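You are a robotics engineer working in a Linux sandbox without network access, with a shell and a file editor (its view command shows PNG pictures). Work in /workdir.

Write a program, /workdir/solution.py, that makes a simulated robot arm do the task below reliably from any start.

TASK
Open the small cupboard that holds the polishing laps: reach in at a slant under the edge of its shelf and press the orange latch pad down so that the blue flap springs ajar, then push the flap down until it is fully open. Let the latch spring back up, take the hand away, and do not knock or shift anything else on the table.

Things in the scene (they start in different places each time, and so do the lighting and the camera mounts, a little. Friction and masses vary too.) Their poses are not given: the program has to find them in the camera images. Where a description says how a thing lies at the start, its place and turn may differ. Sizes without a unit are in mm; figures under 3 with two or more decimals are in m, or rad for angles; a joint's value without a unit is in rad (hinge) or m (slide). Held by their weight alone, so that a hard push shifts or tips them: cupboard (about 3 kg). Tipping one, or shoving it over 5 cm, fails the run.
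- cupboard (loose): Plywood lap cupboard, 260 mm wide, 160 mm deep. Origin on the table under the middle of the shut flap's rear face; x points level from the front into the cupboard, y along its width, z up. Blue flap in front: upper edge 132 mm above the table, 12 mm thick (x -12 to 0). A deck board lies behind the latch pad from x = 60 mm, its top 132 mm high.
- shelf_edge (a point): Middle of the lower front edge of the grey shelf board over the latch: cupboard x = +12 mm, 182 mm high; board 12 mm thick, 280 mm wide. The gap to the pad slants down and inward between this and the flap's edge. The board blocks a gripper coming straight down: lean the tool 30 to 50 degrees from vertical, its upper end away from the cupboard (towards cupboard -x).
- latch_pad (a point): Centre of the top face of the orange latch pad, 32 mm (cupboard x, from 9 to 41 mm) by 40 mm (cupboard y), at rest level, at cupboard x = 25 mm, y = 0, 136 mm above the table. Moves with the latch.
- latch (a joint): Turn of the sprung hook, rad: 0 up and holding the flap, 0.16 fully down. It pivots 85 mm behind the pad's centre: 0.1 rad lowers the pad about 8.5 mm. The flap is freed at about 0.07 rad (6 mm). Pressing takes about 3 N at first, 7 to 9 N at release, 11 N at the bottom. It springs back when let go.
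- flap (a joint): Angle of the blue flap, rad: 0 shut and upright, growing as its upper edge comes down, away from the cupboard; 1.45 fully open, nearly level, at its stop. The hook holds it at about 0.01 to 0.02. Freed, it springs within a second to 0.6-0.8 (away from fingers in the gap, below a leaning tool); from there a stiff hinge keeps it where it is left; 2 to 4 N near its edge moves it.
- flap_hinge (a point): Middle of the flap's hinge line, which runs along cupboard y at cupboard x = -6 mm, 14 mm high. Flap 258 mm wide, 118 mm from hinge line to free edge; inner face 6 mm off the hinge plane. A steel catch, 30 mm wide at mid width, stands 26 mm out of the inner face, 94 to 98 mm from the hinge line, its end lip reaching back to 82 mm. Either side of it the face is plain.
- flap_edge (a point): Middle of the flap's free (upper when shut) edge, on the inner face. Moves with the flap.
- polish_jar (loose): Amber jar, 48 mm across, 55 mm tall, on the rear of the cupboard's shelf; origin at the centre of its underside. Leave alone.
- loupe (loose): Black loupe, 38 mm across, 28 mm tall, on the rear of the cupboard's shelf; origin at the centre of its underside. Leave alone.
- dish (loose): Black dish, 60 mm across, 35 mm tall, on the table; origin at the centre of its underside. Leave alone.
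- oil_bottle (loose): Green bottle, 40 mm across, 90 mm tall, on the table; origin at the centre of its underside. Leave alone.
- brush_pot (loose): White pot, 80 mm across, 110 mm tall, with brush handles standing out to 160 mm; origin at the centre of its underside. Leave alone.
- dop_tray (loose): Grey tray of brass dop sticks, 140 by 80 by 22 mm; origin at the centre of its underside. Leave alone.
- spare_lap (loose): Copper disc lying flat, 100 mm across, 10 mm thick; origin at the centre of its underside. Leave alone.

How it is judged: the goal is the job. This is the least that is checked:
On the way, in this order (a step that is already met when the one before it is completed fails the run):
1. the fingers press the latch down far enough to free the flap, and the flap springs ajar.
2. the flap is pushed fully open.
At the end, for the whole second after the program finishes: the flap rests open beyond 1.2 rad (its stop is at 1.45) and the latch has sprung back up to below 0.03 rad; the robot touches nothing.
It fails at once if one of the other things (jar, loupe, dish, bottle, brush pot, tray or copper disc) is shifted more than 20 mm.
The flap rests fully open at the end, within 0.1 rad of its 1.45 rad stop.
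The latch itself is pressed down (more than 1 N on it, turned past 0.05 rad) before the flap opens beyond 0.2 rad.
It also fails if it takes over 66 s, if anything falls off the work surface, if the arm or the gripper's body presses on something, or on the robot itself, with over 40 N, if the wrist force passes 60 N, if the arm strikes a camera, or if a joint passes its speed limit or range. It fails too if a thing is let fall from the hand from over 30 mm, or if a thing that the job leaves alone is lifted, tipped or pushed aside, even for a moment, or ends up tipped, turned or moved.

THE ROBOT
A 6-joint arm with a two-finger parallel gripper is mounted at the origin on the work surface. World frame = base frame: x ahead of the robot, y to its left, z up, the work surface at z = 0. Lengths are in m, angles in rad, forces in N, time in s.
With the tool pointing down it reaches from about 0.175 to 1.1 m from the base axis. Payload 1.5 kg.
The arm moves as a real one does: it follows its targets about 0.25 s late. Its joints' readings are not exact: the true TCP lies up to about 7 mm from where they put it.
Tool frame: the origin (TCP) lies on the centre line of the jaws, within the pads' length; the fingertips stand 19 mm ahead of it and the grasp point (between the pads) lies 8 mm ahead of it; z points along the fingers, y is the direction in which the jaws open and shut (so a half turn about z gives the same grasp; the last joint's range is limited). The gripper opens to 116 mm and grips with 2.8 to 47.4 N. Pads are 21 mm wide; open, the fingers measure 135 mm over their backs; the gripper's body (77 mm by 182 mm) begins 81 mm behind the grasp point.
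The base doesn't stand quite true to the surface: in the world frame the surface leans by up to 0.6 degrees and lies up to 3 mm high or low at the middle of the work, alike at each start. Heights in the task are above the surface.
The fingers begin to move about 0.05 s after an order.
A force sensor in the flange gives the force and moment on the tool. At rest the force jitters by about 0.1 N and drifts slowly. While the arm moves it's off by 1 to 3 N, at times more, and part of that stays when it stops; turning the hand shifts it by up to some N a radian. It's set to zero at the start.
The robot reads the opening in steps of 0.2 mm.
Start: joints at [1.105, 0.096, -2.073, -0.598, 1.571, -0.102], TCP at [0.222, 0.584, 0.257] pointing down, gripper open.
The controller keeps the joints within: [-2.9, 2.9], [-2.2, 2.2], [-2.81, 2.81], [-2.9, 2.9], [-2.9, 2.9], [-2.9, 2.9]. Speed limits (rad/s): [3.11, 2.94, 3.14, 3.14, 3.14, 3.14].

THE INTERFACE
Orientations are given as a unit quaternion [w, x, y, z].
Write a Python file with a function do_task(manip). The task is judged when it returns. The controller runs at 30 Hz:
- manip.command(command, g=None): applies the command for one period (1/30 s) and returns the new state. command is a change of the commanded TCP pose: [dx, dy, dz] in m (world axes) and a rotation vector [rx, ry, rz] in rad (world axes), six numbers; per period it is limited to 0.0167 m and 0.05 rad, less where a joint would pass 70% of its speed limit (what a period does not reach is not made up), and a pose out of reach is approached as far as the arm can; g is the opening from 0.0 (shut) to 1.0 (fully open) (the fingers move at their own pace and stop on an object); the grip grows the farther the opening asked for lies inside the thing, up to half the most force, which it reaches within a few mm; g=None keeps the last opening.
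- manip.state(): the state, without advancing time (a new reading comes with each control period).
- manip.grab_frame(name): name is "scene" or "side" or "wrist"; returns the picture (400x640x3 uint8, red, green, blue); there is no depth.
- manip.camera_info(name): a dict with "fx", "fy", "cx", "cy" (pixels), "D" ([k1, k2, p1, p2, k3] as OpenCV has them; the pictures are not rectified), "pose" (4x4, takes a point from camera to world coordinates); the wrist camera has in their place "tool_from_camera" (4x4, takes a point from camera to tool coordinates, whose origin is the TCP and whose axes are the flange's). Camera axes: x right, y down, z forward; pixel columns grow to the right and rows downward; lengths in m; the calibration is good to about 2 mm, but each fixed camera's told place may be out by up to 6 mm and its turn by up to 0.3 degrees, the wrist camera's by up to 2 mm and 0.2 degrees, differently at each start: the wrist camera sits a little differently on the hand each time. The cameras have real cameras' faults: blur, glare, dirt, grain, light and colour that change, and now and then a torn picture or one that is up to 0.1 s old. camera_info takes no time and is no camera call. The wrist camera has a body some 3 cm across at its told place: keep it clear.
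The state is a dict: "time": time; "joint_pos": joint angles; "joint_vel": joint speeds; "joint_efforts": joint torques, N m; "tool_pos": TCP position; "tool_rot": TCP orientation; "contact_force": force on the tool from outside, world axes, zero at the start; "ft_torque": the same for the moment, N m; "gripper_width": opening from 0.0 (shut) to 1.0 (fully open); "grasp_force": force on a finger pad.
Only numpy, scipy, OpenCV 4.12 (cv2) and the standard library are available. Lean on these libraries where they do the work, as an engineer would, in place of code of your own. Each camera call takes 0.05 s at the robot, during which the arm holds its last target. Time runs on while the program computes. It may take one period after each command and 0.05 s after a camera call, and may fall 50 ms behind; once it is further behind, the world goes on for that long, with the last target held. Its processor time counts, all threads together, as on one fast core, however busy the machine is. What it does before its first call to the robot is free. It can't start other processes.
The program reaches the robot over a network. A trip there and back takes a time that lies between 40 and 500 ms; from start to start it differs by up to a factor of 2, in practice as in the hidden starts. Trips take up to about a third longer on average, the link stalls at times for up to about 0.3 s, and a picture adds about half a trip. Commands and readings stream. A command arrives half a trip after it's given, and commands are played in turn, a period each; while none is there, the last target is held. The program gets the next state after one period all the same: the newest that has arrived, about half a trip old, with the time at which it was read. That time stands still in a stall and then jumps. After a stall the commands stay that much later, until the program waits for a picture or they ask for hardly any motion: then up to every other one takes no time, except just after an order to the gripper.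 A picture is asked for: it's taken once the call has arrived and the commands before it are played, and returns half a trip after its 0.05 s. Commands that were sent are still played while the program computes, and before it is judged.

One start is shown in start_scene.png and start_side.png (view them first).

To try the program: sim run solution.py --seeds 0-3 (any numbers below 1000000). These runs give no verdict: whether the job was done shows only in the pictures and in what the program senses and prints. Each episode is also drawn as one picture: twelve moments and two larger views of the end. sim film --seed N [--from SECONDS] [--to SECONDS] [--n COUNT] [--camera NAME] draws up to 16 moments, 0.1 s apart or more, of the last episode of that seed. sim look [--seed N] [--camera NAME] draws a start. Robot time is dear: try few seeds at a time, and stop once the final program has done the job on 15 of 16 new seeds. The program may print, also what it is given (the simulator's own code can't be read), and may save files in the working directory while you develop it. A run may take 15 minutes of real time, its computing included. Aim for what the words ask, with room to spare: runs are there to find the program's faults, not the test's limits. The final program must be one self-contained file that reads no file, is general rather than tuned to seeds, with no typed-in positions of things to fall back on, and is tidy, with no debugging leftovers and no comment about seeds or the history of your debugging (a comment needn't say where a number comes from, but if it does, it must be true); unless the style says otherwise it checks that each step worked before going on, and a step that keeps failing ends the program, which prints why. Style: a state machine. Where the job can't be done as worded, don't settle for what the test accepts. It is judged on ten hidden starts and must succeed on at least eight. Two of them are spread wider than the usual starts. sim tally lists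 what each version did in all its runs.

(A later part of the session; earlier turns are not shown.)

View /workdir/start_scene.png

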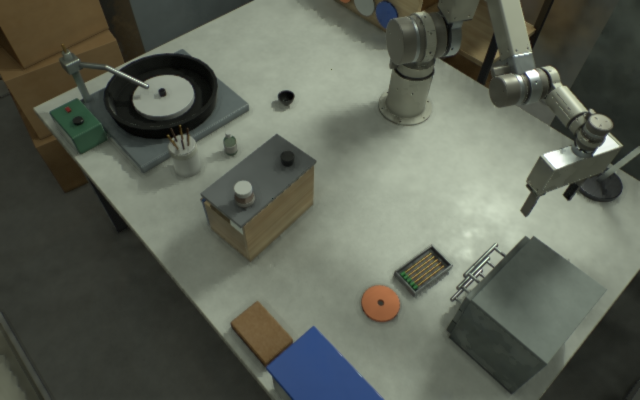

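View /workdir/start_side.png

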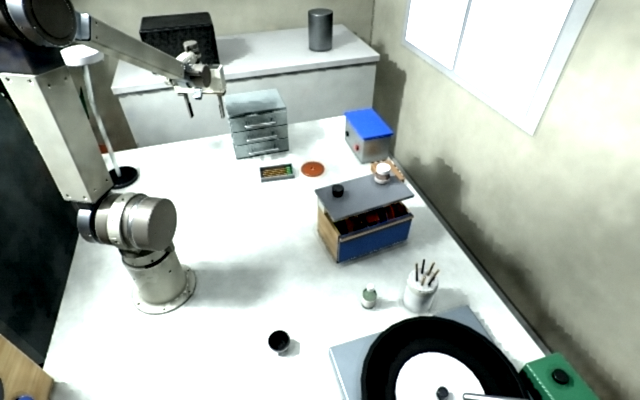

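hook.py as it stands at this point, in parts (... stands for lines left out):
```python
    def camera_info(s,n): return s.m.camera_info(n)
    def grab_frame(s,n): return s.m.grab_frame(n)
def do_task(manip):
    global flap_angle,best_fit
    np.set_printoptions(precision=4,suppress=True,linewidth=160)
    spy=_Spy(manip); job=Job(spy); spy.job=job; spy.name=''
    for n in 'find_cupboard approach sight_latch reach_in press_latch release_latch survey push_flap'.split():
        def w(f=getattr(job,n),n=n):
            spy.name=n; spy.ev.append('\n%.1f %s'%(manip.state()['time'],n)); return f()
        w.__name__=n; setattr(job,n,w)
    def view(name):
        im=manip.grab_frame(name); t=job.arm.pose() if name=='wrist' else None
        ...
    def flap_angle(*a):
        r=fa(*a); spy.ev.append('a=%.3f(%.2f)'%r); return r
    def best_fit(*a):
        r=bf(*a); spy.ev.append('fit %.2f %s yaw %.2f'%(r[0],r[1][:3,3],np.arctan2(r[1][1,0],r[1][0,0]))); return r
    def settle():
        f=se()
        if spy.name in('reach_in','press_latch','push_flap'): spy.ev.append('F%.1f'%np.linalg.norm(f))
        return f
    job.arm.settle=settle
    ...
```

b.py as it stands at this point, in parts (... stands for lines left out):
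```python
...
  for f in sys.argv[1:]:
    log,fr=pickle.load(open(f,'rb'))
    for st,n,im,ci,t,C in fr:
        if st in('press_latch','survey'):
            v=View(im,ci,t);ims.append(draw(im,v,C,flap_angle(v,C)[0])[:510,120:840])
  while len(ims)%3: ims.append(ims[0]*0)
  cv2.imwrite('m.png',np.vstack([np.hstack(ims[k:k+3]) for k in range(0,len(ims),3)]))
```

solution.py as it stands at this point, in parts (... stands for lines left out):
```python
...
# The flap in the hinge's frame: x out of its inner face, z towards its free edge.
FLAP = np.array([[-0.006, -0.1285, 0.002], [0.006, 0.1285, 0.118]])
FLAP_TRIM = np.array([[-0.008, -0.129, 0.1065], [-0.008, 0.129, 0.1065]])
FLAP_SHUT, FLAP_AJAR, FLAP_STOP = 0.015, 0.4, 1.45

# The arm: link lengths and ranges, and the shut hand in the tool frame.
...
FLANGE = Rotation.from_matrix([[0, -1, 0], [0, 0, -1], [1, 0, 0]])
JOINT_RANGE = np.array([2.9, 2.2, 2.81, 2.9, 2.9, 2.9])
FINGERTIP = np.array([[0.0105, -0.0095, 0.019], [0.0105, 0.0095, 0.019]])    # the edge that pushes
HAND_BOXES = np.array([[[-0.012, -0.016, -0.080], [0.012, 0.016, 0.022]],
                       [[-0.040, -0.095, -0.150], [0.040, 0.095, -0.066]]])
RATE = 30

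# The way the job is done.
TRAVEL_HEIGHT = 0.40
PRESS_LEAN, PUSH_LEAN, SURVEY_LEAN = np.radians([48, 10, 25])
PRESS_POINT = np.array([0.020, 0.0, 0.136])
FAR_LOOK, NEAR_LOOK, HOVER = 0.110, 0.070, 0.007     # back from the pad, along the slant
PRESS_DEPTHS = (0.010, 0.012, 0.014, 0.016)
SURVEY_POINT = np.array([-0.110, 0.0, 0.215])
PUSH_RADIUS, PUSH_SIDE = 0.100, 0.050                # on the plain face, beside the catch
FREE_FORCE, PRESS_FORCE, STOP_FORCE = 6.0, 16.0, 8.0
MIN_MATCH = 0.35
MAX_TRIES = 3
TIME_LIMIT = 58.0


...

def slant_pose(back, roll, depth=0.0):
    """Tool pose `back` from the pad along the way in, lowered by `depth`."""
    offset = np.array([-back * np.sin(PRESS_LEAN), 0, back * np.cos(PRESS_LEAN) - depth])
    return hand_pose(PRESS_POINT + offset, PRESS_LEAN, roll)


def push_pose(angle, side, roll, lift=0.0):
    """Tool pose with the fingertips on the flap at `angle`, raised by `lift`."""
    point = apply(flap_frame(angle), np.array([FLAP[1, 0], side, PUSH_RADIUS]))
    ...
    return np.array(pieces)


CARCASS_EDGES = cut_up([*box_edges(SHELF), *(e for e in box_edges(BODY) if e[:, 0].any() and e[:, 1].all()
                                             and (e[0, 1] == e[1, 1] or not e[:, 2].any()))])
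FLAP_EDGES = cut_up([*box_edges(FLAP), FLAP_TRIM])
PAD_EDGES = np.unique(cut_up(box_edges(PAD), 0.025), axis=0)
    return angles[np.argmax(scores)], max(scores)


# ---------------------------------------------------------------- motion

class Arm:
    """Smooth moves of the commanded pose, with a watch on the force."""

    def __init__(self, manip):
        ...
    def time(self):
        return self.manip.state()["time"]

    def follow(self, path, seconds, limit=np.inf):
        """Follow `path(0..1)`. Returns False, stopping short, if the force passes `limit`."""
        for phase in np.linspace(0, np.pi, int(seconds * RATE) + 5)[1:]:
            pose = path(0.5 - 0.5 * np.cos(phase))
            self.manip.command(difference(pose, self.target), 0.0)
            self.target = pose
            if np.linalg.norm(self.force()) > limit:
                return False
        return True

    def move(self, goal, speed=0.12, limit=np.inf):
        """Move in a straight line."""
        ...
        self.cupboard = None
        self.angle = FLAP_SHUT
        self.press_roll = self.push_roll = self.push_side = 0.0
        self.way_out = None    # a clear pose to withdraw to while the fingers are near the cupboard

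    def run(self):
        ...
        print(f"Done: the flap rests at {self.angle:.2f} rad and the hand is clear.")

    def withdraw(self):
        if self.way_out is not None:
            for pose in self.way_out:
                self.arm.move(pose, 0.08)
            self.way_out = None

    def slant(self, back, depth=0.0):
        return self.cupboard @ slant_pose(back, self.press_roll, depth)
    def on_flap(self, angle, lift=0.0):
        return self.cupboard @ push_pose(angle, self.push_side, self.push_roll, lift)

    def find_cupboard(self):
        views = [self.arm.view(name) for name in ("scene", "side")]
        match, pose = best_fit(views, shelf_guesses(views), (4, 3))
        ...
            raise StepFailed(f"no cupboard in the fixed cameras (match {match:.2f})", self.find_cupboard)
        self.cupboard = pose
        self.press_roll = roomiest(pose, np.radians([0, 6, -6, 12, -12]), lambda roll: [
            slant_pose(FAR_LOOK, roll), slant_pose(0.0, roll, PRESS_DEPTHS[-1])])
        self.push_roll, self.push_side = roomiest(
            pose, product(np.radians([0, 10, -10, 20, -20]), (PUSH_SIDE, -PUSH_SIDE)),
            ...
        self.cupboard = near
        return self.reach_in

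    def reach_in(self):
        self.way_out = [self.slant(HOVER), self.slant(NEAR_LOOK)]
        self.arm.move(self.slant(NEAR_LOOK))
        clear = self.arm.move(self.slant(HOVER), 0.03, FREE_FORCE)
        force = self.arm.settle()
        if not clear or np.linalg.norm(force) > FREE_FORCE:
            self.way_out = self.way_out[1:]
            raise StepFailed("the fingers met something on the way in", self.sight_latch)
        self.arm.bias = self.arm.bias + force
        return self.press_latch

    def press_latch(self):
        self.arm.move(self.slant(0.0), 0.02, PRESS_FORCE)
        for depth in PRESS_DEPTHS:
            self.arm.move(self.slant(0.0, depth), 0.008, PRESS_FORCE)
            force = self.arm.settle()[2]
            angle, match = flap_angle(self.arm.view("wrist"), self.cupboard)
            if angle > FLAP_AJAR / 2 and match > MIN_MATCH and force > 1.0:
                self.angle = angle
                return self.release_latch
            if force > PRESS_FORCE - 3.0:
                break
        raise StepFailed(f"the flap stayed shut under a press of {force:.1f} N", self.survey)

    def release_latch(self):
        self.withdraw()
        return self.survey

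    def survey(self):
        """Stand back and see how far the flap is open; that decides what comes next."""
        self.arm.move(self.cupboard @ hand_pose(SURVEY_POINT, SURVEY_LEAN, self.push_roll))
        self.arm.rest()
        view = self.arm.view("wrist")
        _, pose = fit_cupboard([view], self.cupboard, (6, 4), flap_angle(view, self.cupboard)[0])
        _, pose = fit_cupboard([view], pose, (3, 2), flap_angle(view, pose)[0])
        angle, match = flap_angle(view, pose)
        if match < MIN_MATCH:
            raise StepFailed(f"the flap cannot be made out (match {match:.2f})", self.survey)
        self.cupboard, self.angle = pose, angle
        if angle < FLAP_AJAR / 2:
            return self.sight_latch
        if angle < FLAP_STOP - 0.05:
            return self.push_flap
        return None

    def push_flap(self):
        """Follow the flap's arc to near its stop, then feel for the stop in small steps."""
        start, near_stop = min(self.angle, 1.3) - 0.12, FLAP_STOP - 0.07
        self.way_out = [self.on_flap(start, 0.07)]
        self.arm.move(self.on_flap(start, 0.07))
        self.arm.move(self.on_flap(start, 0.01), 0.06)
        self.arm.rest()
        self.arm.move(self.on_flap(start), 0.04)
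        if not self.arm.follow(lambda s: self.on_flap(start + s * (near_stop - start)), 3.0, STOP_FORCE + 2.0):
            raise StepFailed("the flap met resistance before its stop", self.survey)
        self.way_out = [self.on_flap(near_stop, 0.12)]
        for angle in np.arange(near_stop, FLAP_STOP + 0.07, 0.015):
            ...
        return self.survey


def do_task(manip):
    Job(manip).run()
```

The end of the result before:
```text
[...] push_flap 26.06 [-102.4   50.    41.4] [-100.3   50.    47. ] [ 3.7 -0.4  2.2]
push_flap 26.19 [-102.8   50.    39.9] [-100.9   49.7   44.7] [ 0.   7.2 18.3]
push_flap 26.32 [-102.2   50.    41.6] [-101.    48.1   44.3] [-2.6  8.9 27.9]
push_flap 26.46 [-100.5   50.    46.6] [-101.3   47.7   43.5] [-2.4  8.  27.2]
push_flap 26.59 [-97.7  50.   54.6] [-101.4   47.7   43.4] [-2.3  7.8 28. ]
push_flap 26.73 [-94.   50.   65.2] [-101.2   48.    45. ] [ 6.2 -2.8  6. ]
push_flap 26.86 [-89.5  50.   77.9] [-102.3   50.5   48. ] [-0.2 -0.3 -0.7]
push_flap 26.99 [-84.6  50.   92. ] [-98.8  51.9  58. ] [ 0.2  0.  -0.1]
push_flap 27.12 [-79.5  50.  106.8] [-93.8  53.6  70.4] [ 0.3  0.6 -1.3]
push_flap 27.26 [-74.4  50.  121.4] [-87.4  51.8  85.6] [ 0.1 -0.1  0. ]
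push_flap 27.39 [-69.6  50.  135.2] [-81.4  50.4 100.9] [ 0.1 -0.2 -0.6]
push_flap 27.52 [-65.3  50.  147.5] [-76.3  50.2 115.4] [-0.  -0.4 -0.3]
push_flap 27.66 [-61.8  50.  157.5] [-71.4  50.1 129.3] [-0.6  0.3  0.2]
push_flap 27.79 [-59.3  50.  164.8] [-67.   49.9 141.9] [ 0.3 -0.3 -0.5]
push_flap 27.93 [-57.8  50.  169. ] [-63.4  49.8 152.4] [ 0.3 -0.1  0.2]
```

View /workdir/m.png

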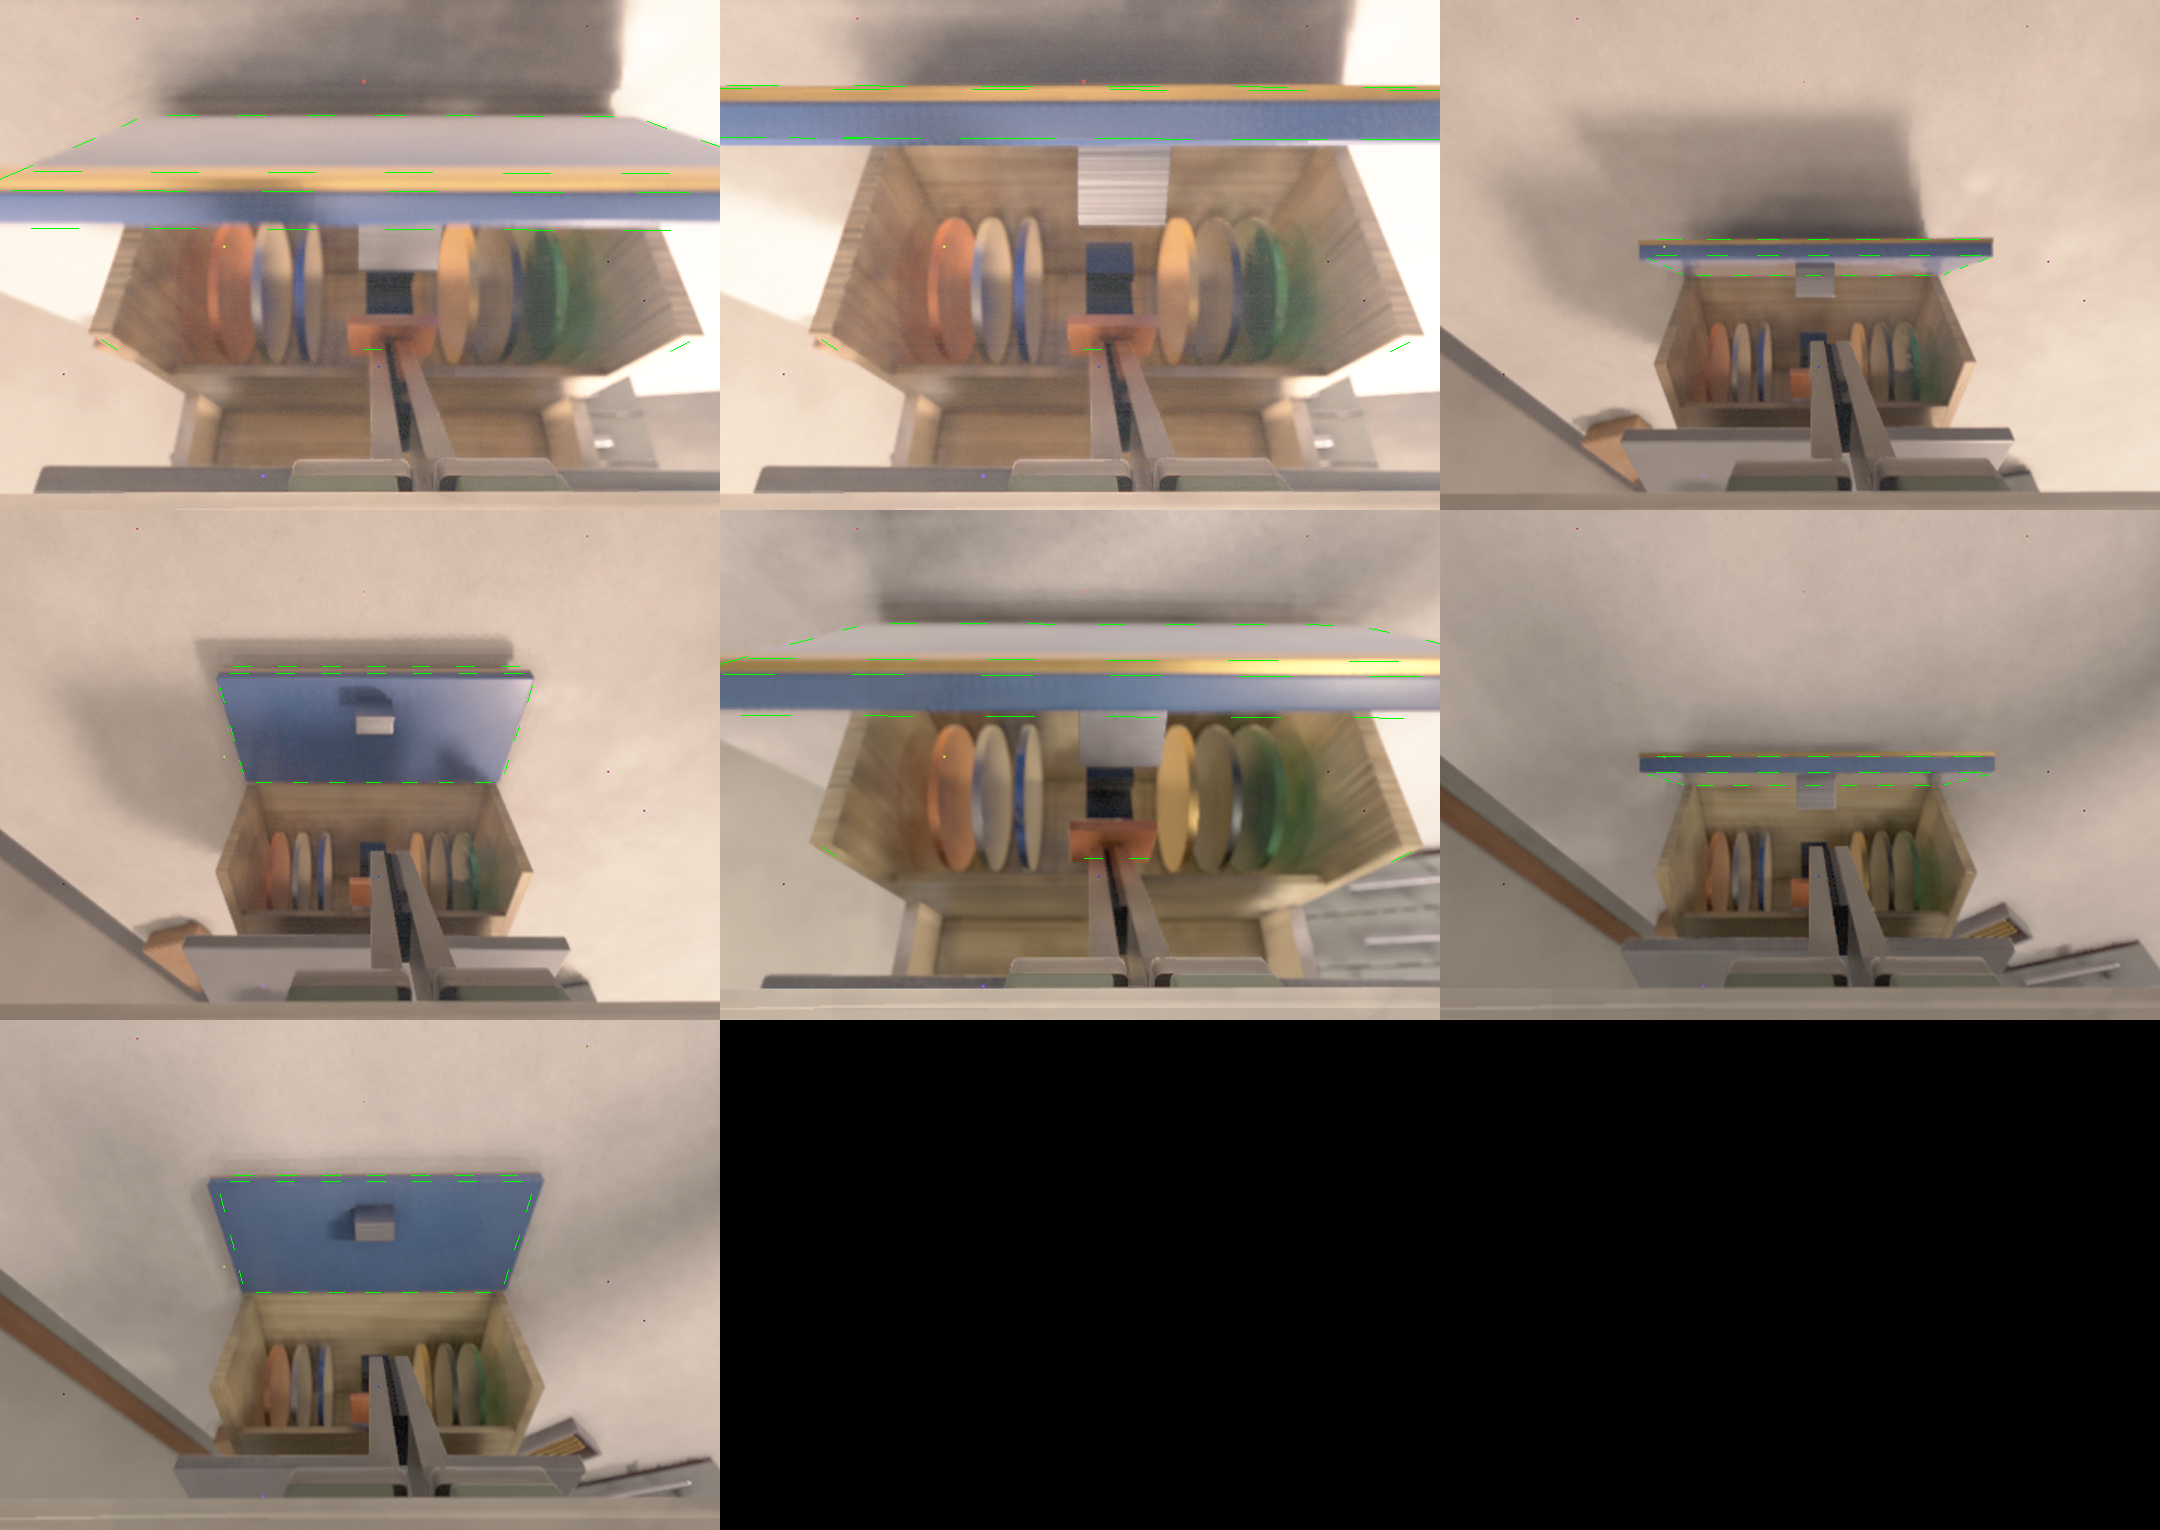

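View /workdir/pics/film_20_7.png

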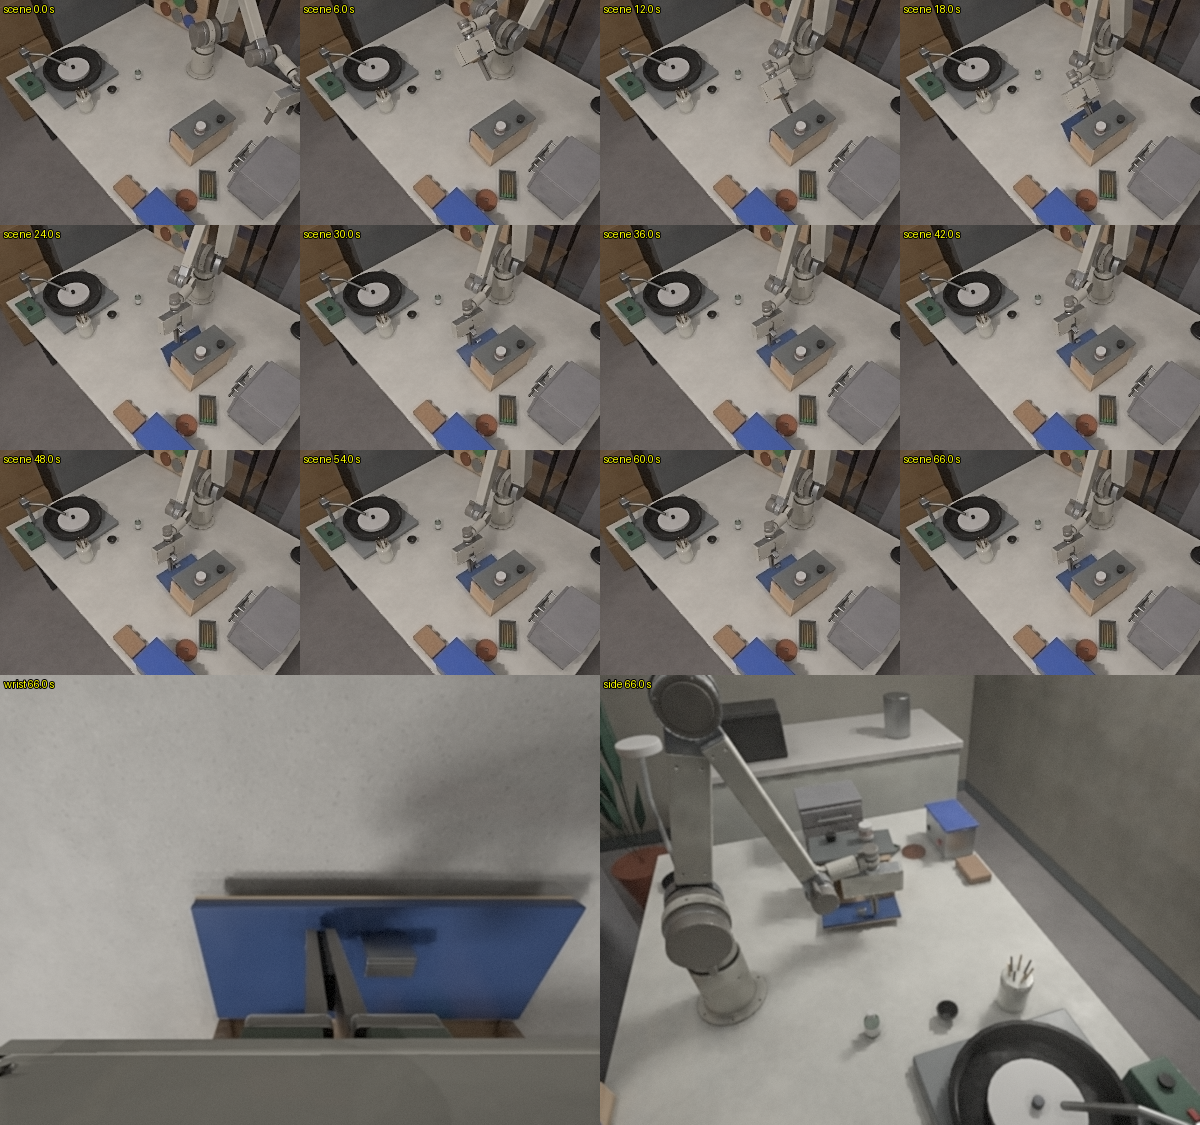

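```bash
cd /workdir; python3 - <<'E'
s=open('solution.py').read()
def rep(a,b):
    global s
    assert s.count(a)==1,a
    s=s.replace(a,b)
rep('''HAND_BOXES = np.array([[[-0.012, -0.016, -0.080], [0.012, 0.016, 0.022]],
                       [[-0.040, -0.095, -0.150], [0.040, 0.095, -0.066]]])''','''HAND_BOXES = np.array([[[-0.012, -0.013, -0.080], [0.012, 0.013, 0.021]],    # what hides the view
                       [[-0.020, -0.095, -0.150], [0.020, 0.095, -0.080]]])''')
rep("np.radians([48, 10, 25])","np.radians([48, 10, 45])")
rep("PRESS_POINT = np.array([0.020, 0.0, 0.136])","PRESS_POINT = np.array([0.021, 0.0, 0.136])\nPRESS_WAY = np.array([-0.27, 0.0, -1.0])             # the pad swings outward as it sinks")
rep("PRESS_DEPTHS = (0.010, 0.012, 0.014, 0.016)","PRESS_DEPTHS = (0.0105, 0.0125, 0.0145)")
rep("FREE_FORCE, PRESS_FORCE, STOP_FORCE = 6.0, 16.0, 8.0","FREE_FORCE, PRESS_FORCE, PUSH_FORCE = 6.0, 18.0, 9.0\nSTOP_RISE = 3.5                                      # the rise in force that tells of the stop")
rep("TIME_LIMIT = 58.0","TIME_LIMIT = 53.0                                    # no step is begun after this many seconds")
rep("FLAP_SHUT, FLAP_AJAR, FLAP_STOP = 0.015, 0.4, 1.45","FLAP_SHUT, FLAP_FREED, FLAP_AJAR, FLAP_STOP = 0.015, 0.2, 0.6, 1.45")
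rep('''    offset = np.array([-back * np.sin(PRESS_LEAN), 0, back * np.cos(PRESS_LEAN) - depth])
''','''    offset = back * np.array([-np.sin(PRESS_LEAN), 0, np.cos(PRESS_LEAN)]) + depth * PRESS_WAY
''')
rep('''def push_pose(''','''def survey_pose(roll):
    """Tool pose from which the wrist camera sees the pad and the flap at any angle."""
    return hand_pose(SURVEY_POINT, SURVEY_LEAN, roll)


def push_pose(''')
rep('''CARCASS_EDGES = cut_up([*box_edges(SHELF), *(e for e in box_edges(BODY) if e[:, 0].any() and e[:, 1].all()
                                             and (e[0, 1] == e[1, 1] or not e[:, 2].any()))])''','''CARCASS_EDGES = cut_up([*box_edges(SHELF), *(edge for edge in box_edges(BODY) if edge[0, 1] == edge[1, 1])])''')
rep('''

# ---------------------------------------------------------------- motion
''','''

def pad_drop(view, cupboard, angle):
    """How far the pad lies below its rest level."""
    drops = np.arange(-0.002, 0.014, 0.001)
    pieces = view.visible(PAD_EDGES, cupboard, angle)
    scores = [view.agreement(apply(cupboard, pieces + drop * PRESS_WAY)).sum() for drop in drops]
    return drops[np.argmax(scores)]


# ---------------------------------------------------------------- motion
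''')
rep('''    def follow(self, path, seconds, limit=np.inf):
        """Follow `path(0..1)`. Returns False, stopping short, if the force passes `limit`."""
        for phase in np.linspace(0, np.pi, int(seconds * RATE) + 5)[1:]:
            pose = path(0.5 - 0.5 * np.cos(phase))
            self.manip.command(difference(pose, self.target), 0.0)
            self.target = pose
            if np.linalg.norm(self.force()) > limit:
                return False
        return True
''','''    def stream(self, poses, limit=np.inf):
        """Command one pose a period. Returns False, stopping short, if the force passes `limit`."""
        for pose in poses:
            self.manip.command(difference(pose, self.target), 0.0)
            self.target = pose
            if np.linalg.norm(self.force()) > limit:
                return False
        return True

    def follow(self, path, seconds, limit=np.inf):
        """Follow `path(0..1)`, easing in and out."""
        phases = np.linspace(0, np.pi, int(seconds * RATE) + 5)[1:]
        return self.stream(map(path, 0.5 - 0.5 * np.cos(phases)), limit)
''')
rep('''        self.way_out = None    # a clear pose to withdraw to while the fingers are near the cupboard''','''        self.way_out = []    # the poses that take the fingers clear of the cupboard''')
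rep('''        if self.way_out is not None:
            for pose in self.way_out:
                self.arm.move(pose, 0.08)
            self.way_out = None
''','''        while self.way_out:
            self.arm.move(self.way_out.pop(0), 0.06)
''')
rep('''slant_pose(FAR_LOOK, roll), slant_pose(0.0''','''survey_pose(roll), slant_pose(FAR_LOOK, roll), slant_pose(0.0''')
rep('''    def find_cupboard(self):''','''    def survey(self, resume):
        """Stand back and measure the cupboard's pose and the flap's angle anew. Returns the view."""
        self.withdraw()
        self.arm.move(self.cupboard @ survey_pose(self.press_roll))
        self.arm.rest()
        view, pose = self.arm.view("wrist"), self.cupboard
        for reaches in ((6, 4), (3, 2)):
            match, pose = fit_cupboard([view], pose, reaches, flap_angle(view, pose)[0])
        angle, flap_match = flap_angle(view, pose)
        if min(match, flap_match) < MIN_MATCH:
            raise StepFailed("the cupboard and its flap cannot be made out", resume)
        self.cupboard, self.angle = pose, angle
        return view

    def find_cupboard(self):''')
i=s.index("    def reach_in(self):"); j=s.index("def do_task")
s=s[:i]+'''    def reach_in(self):
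        self.arm.move(self.slant(NEAR_LOOK))
        self.way_out = [self.slant(NEAR_LOOK)]
        if not self.arm.move(self.slant(HOVER), 0.03, FREE_FORCE):
            raise StepFailed("the fingers met something on the way in", self.sight_latch)
        self.arm.bias = self.arm.bias + self.arm.settle()
        return self.press_latch

    def press_latch(self):
        """Press, a little deeper each time, until the flap is seen to spring."""
        self.way_out = [self.slant(0.0, -0.002), self.slant(NEAR_LOOK)]
        self.arm.move(self.slant(0.0, -0.001), 0.02, PRESS_FORCE)
        for depth in PRESS_DEPTHS:
            at_depth = self.arm.move(self.slant(0.0, depth), 0.007, PRESS_FORCE)
            force = self.arm.settle()[2]
            if flap_angle(self.arm.view("wrist"), self.cupboard)[0] > FLAP_FREED:
                return self.release_latch
            if not at_depth:
                break
        raise StepFailed(f"the flap did not spring under a press of {force:.1f} N", self.release_latch)

    def release_latch(self):
        self.survey(self.release_latch)
        if self.angle < FLAP_FREED:
            raise StepFailed("the flap is still shut", self.sight_latch)
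        return self.push_flap

    def push_flap(self):
        """Follow the flap's arc to near its stop, then creep on until the stop is felt."""
        near_stop = FLAP_STOP - 0.08
        start = min(self.angle, near_stop) - 0.1
        self.arm.move(self.on_flap(start, 0.06))
        self.way_out = [self.on_flap(start, 0.06)]
        self.arm.move(self.on_flap(start, 0.008), 0.06)
        self.arm.rest()
        self.arm.move(self.on_flap(start), 0.04)
        if not self.arm.follow(lambda s: self.on_flap(start + s * (near_stop - start)), 3.0, PUSH_FORCE):
            raise StepFailed("the flap met resistance before its stop", self.check_open)
        self.way_out = [self.on_flap(near_stop), self.on_flap(near_stop, 0.09)]
        drag = np.linalg.norm(self.arm.settle())
        creep = np.arange(near_stop, FLAP_STOP + 0.09, 0.02 / RATE)
        if self.arm.stream(map(self.on_flap, creep), min(max(drag, 3.0) + STOP_RISE, PUSH_FORCE)):
            raise StepFailed("the flap's stop was not felt", self.check_open)
        return self.check_open

    def check_open(self):
        view = self.survey(self.check_open)
        if self.angle < FLAP_STOP - 0.06:
            raise StepFailed(f"the flap is only {self.angle:.2f} rad open", self.push_flap)
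        if pad_drop(view, self.cupboard, self.angle) > 0.0025:
            raise StepFailed("the latch has not sprung back", self.check_open)
        return None


'''+s[j:]
open('solution.py','w').write(s)
h=open('hook.py').read()
h=h.replace("release_latch survey push_flap","release_latch check_open push_flap").replace("global flap_angle,best_fit","global flap_angle,best_fit,pad_drop")
h=h.replace("    def settle():","""    pd=pad_drop
    def pad_drop(*a):
        r=pd(*a); spy.ev.append('drop %.0f'%(r*1e3)); return r
    def settle():""")
h=h.replace("spy.ev.append('F%.1f'%np.linalg.norm(f))","spy.ev.append('F%s'%(job.cupboard[:3,:3].T@f).round(1))")
h=h.replace("'\\n%.1f %s'%(manip.state()['time'],n))","'\\n%.1f %s %s'%(manip.state()['time'],n,'' if job.cupboard is None else (np.linalg.inv(job.cupboard)@job.arm.pose()@np.r_[FINGERTIP.mean(0),1]*1e3)[:3].round(1) if n in('release_latch','check_open') else (apply(job.cupboard,PRESS_POINT)*1e3).round(1)))")
h=h.replace("spy.ev.append('fit %.2f %s yaw %.2f'%(r[0],r[1][:3,3],np.arctan2(r[1][1,0],r[1][0,0])))","spy.ev.append('fit %.2f yaw %.2f'%(r[0],np.arctan2(r[1][1,0],r[1][0,0])))")
open('hook.py','w').write(h)
E
python3 t.py | head -32; rm d/r_*; cat solution.py hook.py > dev.py; sim run dev.py --seeds 1,4,6,7; sed -i "s/'press_latch','survey'/'release_latch','check_open'/; s/while len(ims)%3/while len(ims)%2/; s/k:k+3/k:k+2/; s/len(ims),3/len(ims),2/" b.py; python3 b.py d/r_*
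```

View /workdir/m.png

```text
[0.2221 0.5844 0.2572] [ 1.105  0.096 -2.073 -0.598  1.571 -0.102]
0.93 [ 0.5268 -0.017  -0.0052] [1.9329 0.0085 0.0008] [0.581  0.4319 0.2979 0.291 ]
0.87 [ 0.5259  0.1574 -0.004 ] [ 1.4772 -0.0015 -0.0073] [0.6023 0.4829 0.4196 0.3521]
0.87 [ 0.5206  0.0949 -0.0105] [ 2.0971 -0.0031 -0.0054] [0.6416 0.4604 0.3573 0.3439]
0.85 [ 0.5056  0.0759 -0.0026] [1.22   0.0034 0.0063] [0.573  0.4609 0.285  0.2825]
0.94 [ 0.4225  0.2712 -0.0035] [1.4534 0.0081 0.0029] [0.5836 0.4455 0.291  0.265 ]
0.73 [0.5384 0.0826 0.0014] [ 1.6025  0.0141 -0.0027] [0.6125 0.4517 0.32   0.2636]
0.8 [ 0.6196  0.0404 -0.0005] [ 1.3936  0.0067 -0.0087] [0.5465 0.4666 0.3722 0.3065]
0.95 [ 0.6222  0.1092 -0.0053] [ 1.1239 -0.0077 -0.0002] [0.6651 0.5783 0.4776 0.3986]
0.84 [0.3994 0.2    0.0018] [ 1.3212  0.0004 -0.0036] [0.5949 0.4333 0.3211 0.2908]
0.89 [ 0.4835 -0.0076 -0.0046] [1.8103 0.0154 0.0012] [0.6162 0.4388 0.2524 0.2467]
0.9 [ 0.5359  0.2844 -0.0097] [ 1.7277 -0.0016  0.0006] [0.5941 0.4563 0.2903 0.2796]
0.86 [0.6646 0.1291 0.001 ] [ 1.7559  0.0172 -0.0038] [0.566  0.4205 0.2623 0.2463]
0.39 [0.5035 0.1151 0.1304] [0.71 0.7  0.55 0.54 0.41 0.36 0.34 0.33 0.32 0.32 0.32 0.32 0.31 0.28] [0.015  0.7564]
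0.4 [0.5034 0.1149 0.1306] [0.7  0.7  0.54 0.54 0.42 0.41 0.33 0.32 0.32 0.31 0.31 0.27 0.27 0.25] [0.015  0.7502]
0.34 [0.5037 0.1145 0.1306] [0.71 0.71 0.52 0.52 0.34 0.32 0.31 0.3  0.29 0.27 0.27 0.26 0.24 0.22] [0.015  0.7399]
0.42 [0.5037 0.1144 0.1306] [0.72 0.72 0.5  0.5  0.36 0.33 0.31 0.3  0.29 0.29 0.27 0.26 0.25 0.21] [0.015  0.7336]
0.39 [0.5037 0.1142 0.1306] [0.68 0.68 0.51 0.5  0.32 0.31 0.29 0.28 0.27 0.24 0.24 0.23 0.23 0.23] [0.015  0.7021]
0.37 [0.5039 0.1142 0.1306] [0.68 0.68 0.51 0.51 0.33 0.32 0.3  0.28 0.27 0.25 0.24 0.24 0.23 0.2 ] [0.015  0.6936]
0.38 [0.6147 0.0637 0.1299] [0.62 0.52 0.41 0.38 0.34 0.34 0.33 0.33 0.3  0.26 0.25 0.23 0.23 0.2 ] [0.015  0.6782]
0.37 [0.6149 0.0636 0.13  ] [0.62 0.61 0.44 0.38 0.34 0.34 0.32 0.31 0.3  0.24 0.23 0.22 0.22 0.21] [0.015  0.6737]
0.44 [0.6146 0.0632 0.1298] [0.58 0.39 0.34 0.33 0.33 0.32 0.31 0.27 0.26 0.25 0.24 0.23 0.21 0.19] [0.015  0.6287]
0.39 [0.6145 0.0632 0.1298] [0.57 0.39 0.34 0.31 0.31 0.29 0.28 0.28 0.28 0.24 0.22 0.22 0.21 0.19] [0.015  0.6063]
0.35 [0.6143 0.063  0.1298] [0.55 0.4  0.36 0.35 0.34 0.32 0.31 0.28 0.26 0.26 0.25 0.21 0.21 0.19] [0.015  0.5936]
0.41 [0.6145 0.063  0.1298] [0.55 0.39 0.36 0.34 0.34 0.31 0.28 0.28 0.25 0.25 0.24 0.23 0.22 0.19] [0.015  0.5867]
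0.4 [0.4289 0.2932 0.1288] [0.65 0.65 0.64 0.5  0.38 0.37 0.37 0.29 0.28 0.26 0.24 0.24 0.19 0.18] [0.015  0.7818]
0.38 [0.4289 0.2933 0.1288] [0.65 0.65 0.65 0.49 0.39 0.38 0.37 0.33 0.28 0.27 0.24 0.23 0.18 0.18] [0.015  0.7857]
0.29 [0.4291 0.2923 0.1291] [0.6  0.59 0.46 0.32 0.32 0.26 0.25 0.25 0.25 0.24 0.21 0.19 0.18 0.15] [0.015  0.7763]
0.29 [0.4291 0.2923 0.1292] [0.6  0.59 0.46 0.32 0.32 0.31 0.28 0.26 0.25 0.25 0.22 0.2  0.17 0.17] [0.015  0.7778]
0.3 [0.4295 0.2921 0.1291] [0.59 0.45 0.29 0.29 0.28 0.27 0.26 0.25 0.25 0.24 0.24 0.23 0.17 0.16] [0.015  0.7678]
0.29 [0.4295 0.292  0.1291] [0.59 0.44 0.29 0.28 0.27 0.27 0.27 0.26 0.25 0.25 0.24 0.22 0.16 0.16] [0.015  0.7645]
0.36 -0.06 0.9 [-12. -10.] -0.05 0.56 0.3
seed 1: ran (40.96 s, 2.1 s of it while the program computed)
  peaks (forces smoothed over 0.04 s; joint_speed as a share of its limit): {'wrist_N': 16.71, 'joint_speed': 0.29}
  printed:
    Trying again after check_open: the latch has not sprung back
    Trying again after check_open: the latch has not sprung back
    Giving up in check_open: the latch has not sprung back
    0.0 find_cupboard  fit 0.64 yaw 2.10 
    1.3 approach [509.7 112.3 125.7] 
    8.5 sight_latch [509.7 112.3 125.7] fit 0.72 yaw 2.08 fit 0.72 yaw 2.08 fit 0.71 yaw 2.08 fit 0.71 yaw 2.08 
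    11.4 reach_in [505.7 110.8 130.5] F[0.5 0.3 0.1] 
    14.4 press_latch [505.7 110.8 130.5] F[-8.1  6.9 10.9] a=0.600(0.50) 
    17.6 release_latch [ 19.1  -1.8 126.6] a=0.765(0.56) a=0.765(0.58) a=0.765(0.56) 
    21.2 push_flap [507.3 109.7 131.7] F[ 3.7 -0.  -0.3] F[ 2.4 -0.5  1.4] 
    32.6 check_open [-104.4   50.    31.7] a=1.425(0.61) a=1.425(0.69) a=1.425(0.68) drop 5 
    37.2 check_open [-110.4   -0.2  216. ] a=1.425(0.63) a=1.425(0.62) a=1.425(0.61) drop 5 
    38.4 check_open [-110.6    0.5  215.1] a=1.425(0.63) a=1.425(0.62) a=1.425(0.60) drop 5 | rolls [0. 0.] 0.05
    d/r_271480.pkl
seed 4: ran (36.11 s, 1.43 s of it while the program computed)
  peaks (forces smoothed over 0.04 s; joint_speed as a share of its limit): {'wrist_N': 16.28, 'joint_speed': 0.22}
  printed:
    Done: the flap rests at 1.41 rad and the hand is clear.
    0.0 find_cupboard  fit 0.67 yaw 1.13 
    1.0 approach [631.  126.8 130.9] 
    8.5 sight_latch [631.  126.8 130.9] fit 0.57 yaw 1.11 fit 0.59 yaw 1.11 fit 0.58 yaw 1.11 fit 0.59 yaw 1.11 
    11.4 reach_in [633.6 127.2 126.8] F[-0.1 -0.4  0.3] 
    14.3 press_latch [633.6 127.2 126.8] F[-10.7  -0.9  12.3] a=0.705(0.37) 
    17.4 release_latch [ 20.9  -1.1 128.1] a=0.705(0.61) a=0.705(0.61) a=0.705(0.61) 
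    21.0 push_flap [632.8 127.4 127.7] F[ 2.   0.2 -1.2] F[ 2.4 -0.8  1.9] 
    30.4 check_open [-103.7   50.    35.4] a=1.410(0.57) a=1.410(0.58) a=1.410(0.59) drop -2 | rolls [0. 0.] 0.05
    d/r_287120.pkl
seed 6: ran (39.84 s, 1.46 s of it while the program computed)
  peaks (forces smoothed over 0.04 s; joint_speed as a share of its limit): {'wrist_N': 17.25, 'joint_speed': 0.2}
  printed:
    Done: the flap rests at 1.48 rad and the hand is clear.
    0.0 find_cupboard  fit 0.57 yaw 1.39 
    1.1 approach [622.2  62.2 135.1] 
    8.7 sight_latch [622.2  62.2 135.1] fit 0.60 yaw 1.39 fit 0.60 yaw 1.39 fit 0.59 yaw 1.39 fit 0.59 yaw 1.39 
    11.9 reach_in [614.   59.3 129.7] F[-0.   0.2  0.3] 
    14.9 press_latch [614.   59.3 129.7] F[-11.    2.1  11. ] a=0.645(0.37) 
    18.3 release_latch [ 20.6  -1.5 127.5] a=0.750(0.53) a=0.750(0.57) a=0.750(0.56) 
    22.1 push_flap [613.9  55.2 131.7] F[-2.9  0.   2.7] F[ 1.5 -1.   1. ] 
    33.9 check_open [-104.6   50.1   31.3] a=1.485(0.61) a=1.485(0.58) a=1.485(0.59) drop -2 | rolls [0. 0.] 0.05
    d/r_272065.pkl
seed 7: ran (35.52 s, 1.38 s of it while the program computed)
  peaks (forces smoothed over 0.04 s; joint_speed as a share of its limit): {'wrist_N': 17.86, 'joint_speed': 0.27}
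  printed:
    Done: the flap rests at 1.45 rad and the hand is clear.
    0.0 find_cupboard  fit 0.59 yaw 1.45 
    0.9 approach [425.4 293.2 132.2] 
    7.5 sight_latch [425.4 293.2 132.2] fit 0.62 yaw 1.44 fit 0.63 yaw 1.44 fit 0.59 yaw 1.44 fit 0.60 yaw 1.44 
    10.3 reach_in [428.9 288.4 129.1] F[0.  0.  0.1] 
    13.5 press_latch [428.9 288.4 129.1] F[-12.3  -1.7  12.1] a=0.555(0.41) 
    16.6 release_latch [ 20.8  -0.3 127.3] a=0.660(0.65) a=0.660(0.64) a=0.660(0.65) 
    20.2 push_flap [428.9 288.7 130.1] F[ 0.3 -0.2  2.8] F[ 2.3 -1.1  1.7] 
    29.9 check_open [-103.8  -50.    34.9] a=1.455(0.59) a=1.455(0.61) a=1.455(0.60) drop -1 | rolls [0. 0.] -0.05
    d/r_253475.pkl
seed 1 drawn, picture: /workdir/pics/film_24_1.png
seed 4 drawn, picture: /workdir/pics/film_24_4.png
seed 6 drawn, picture: /workdir/pics/film_24_6.png
seed 7 drawn, picture: /workdir/pics/film_24_7.png
4 run
```

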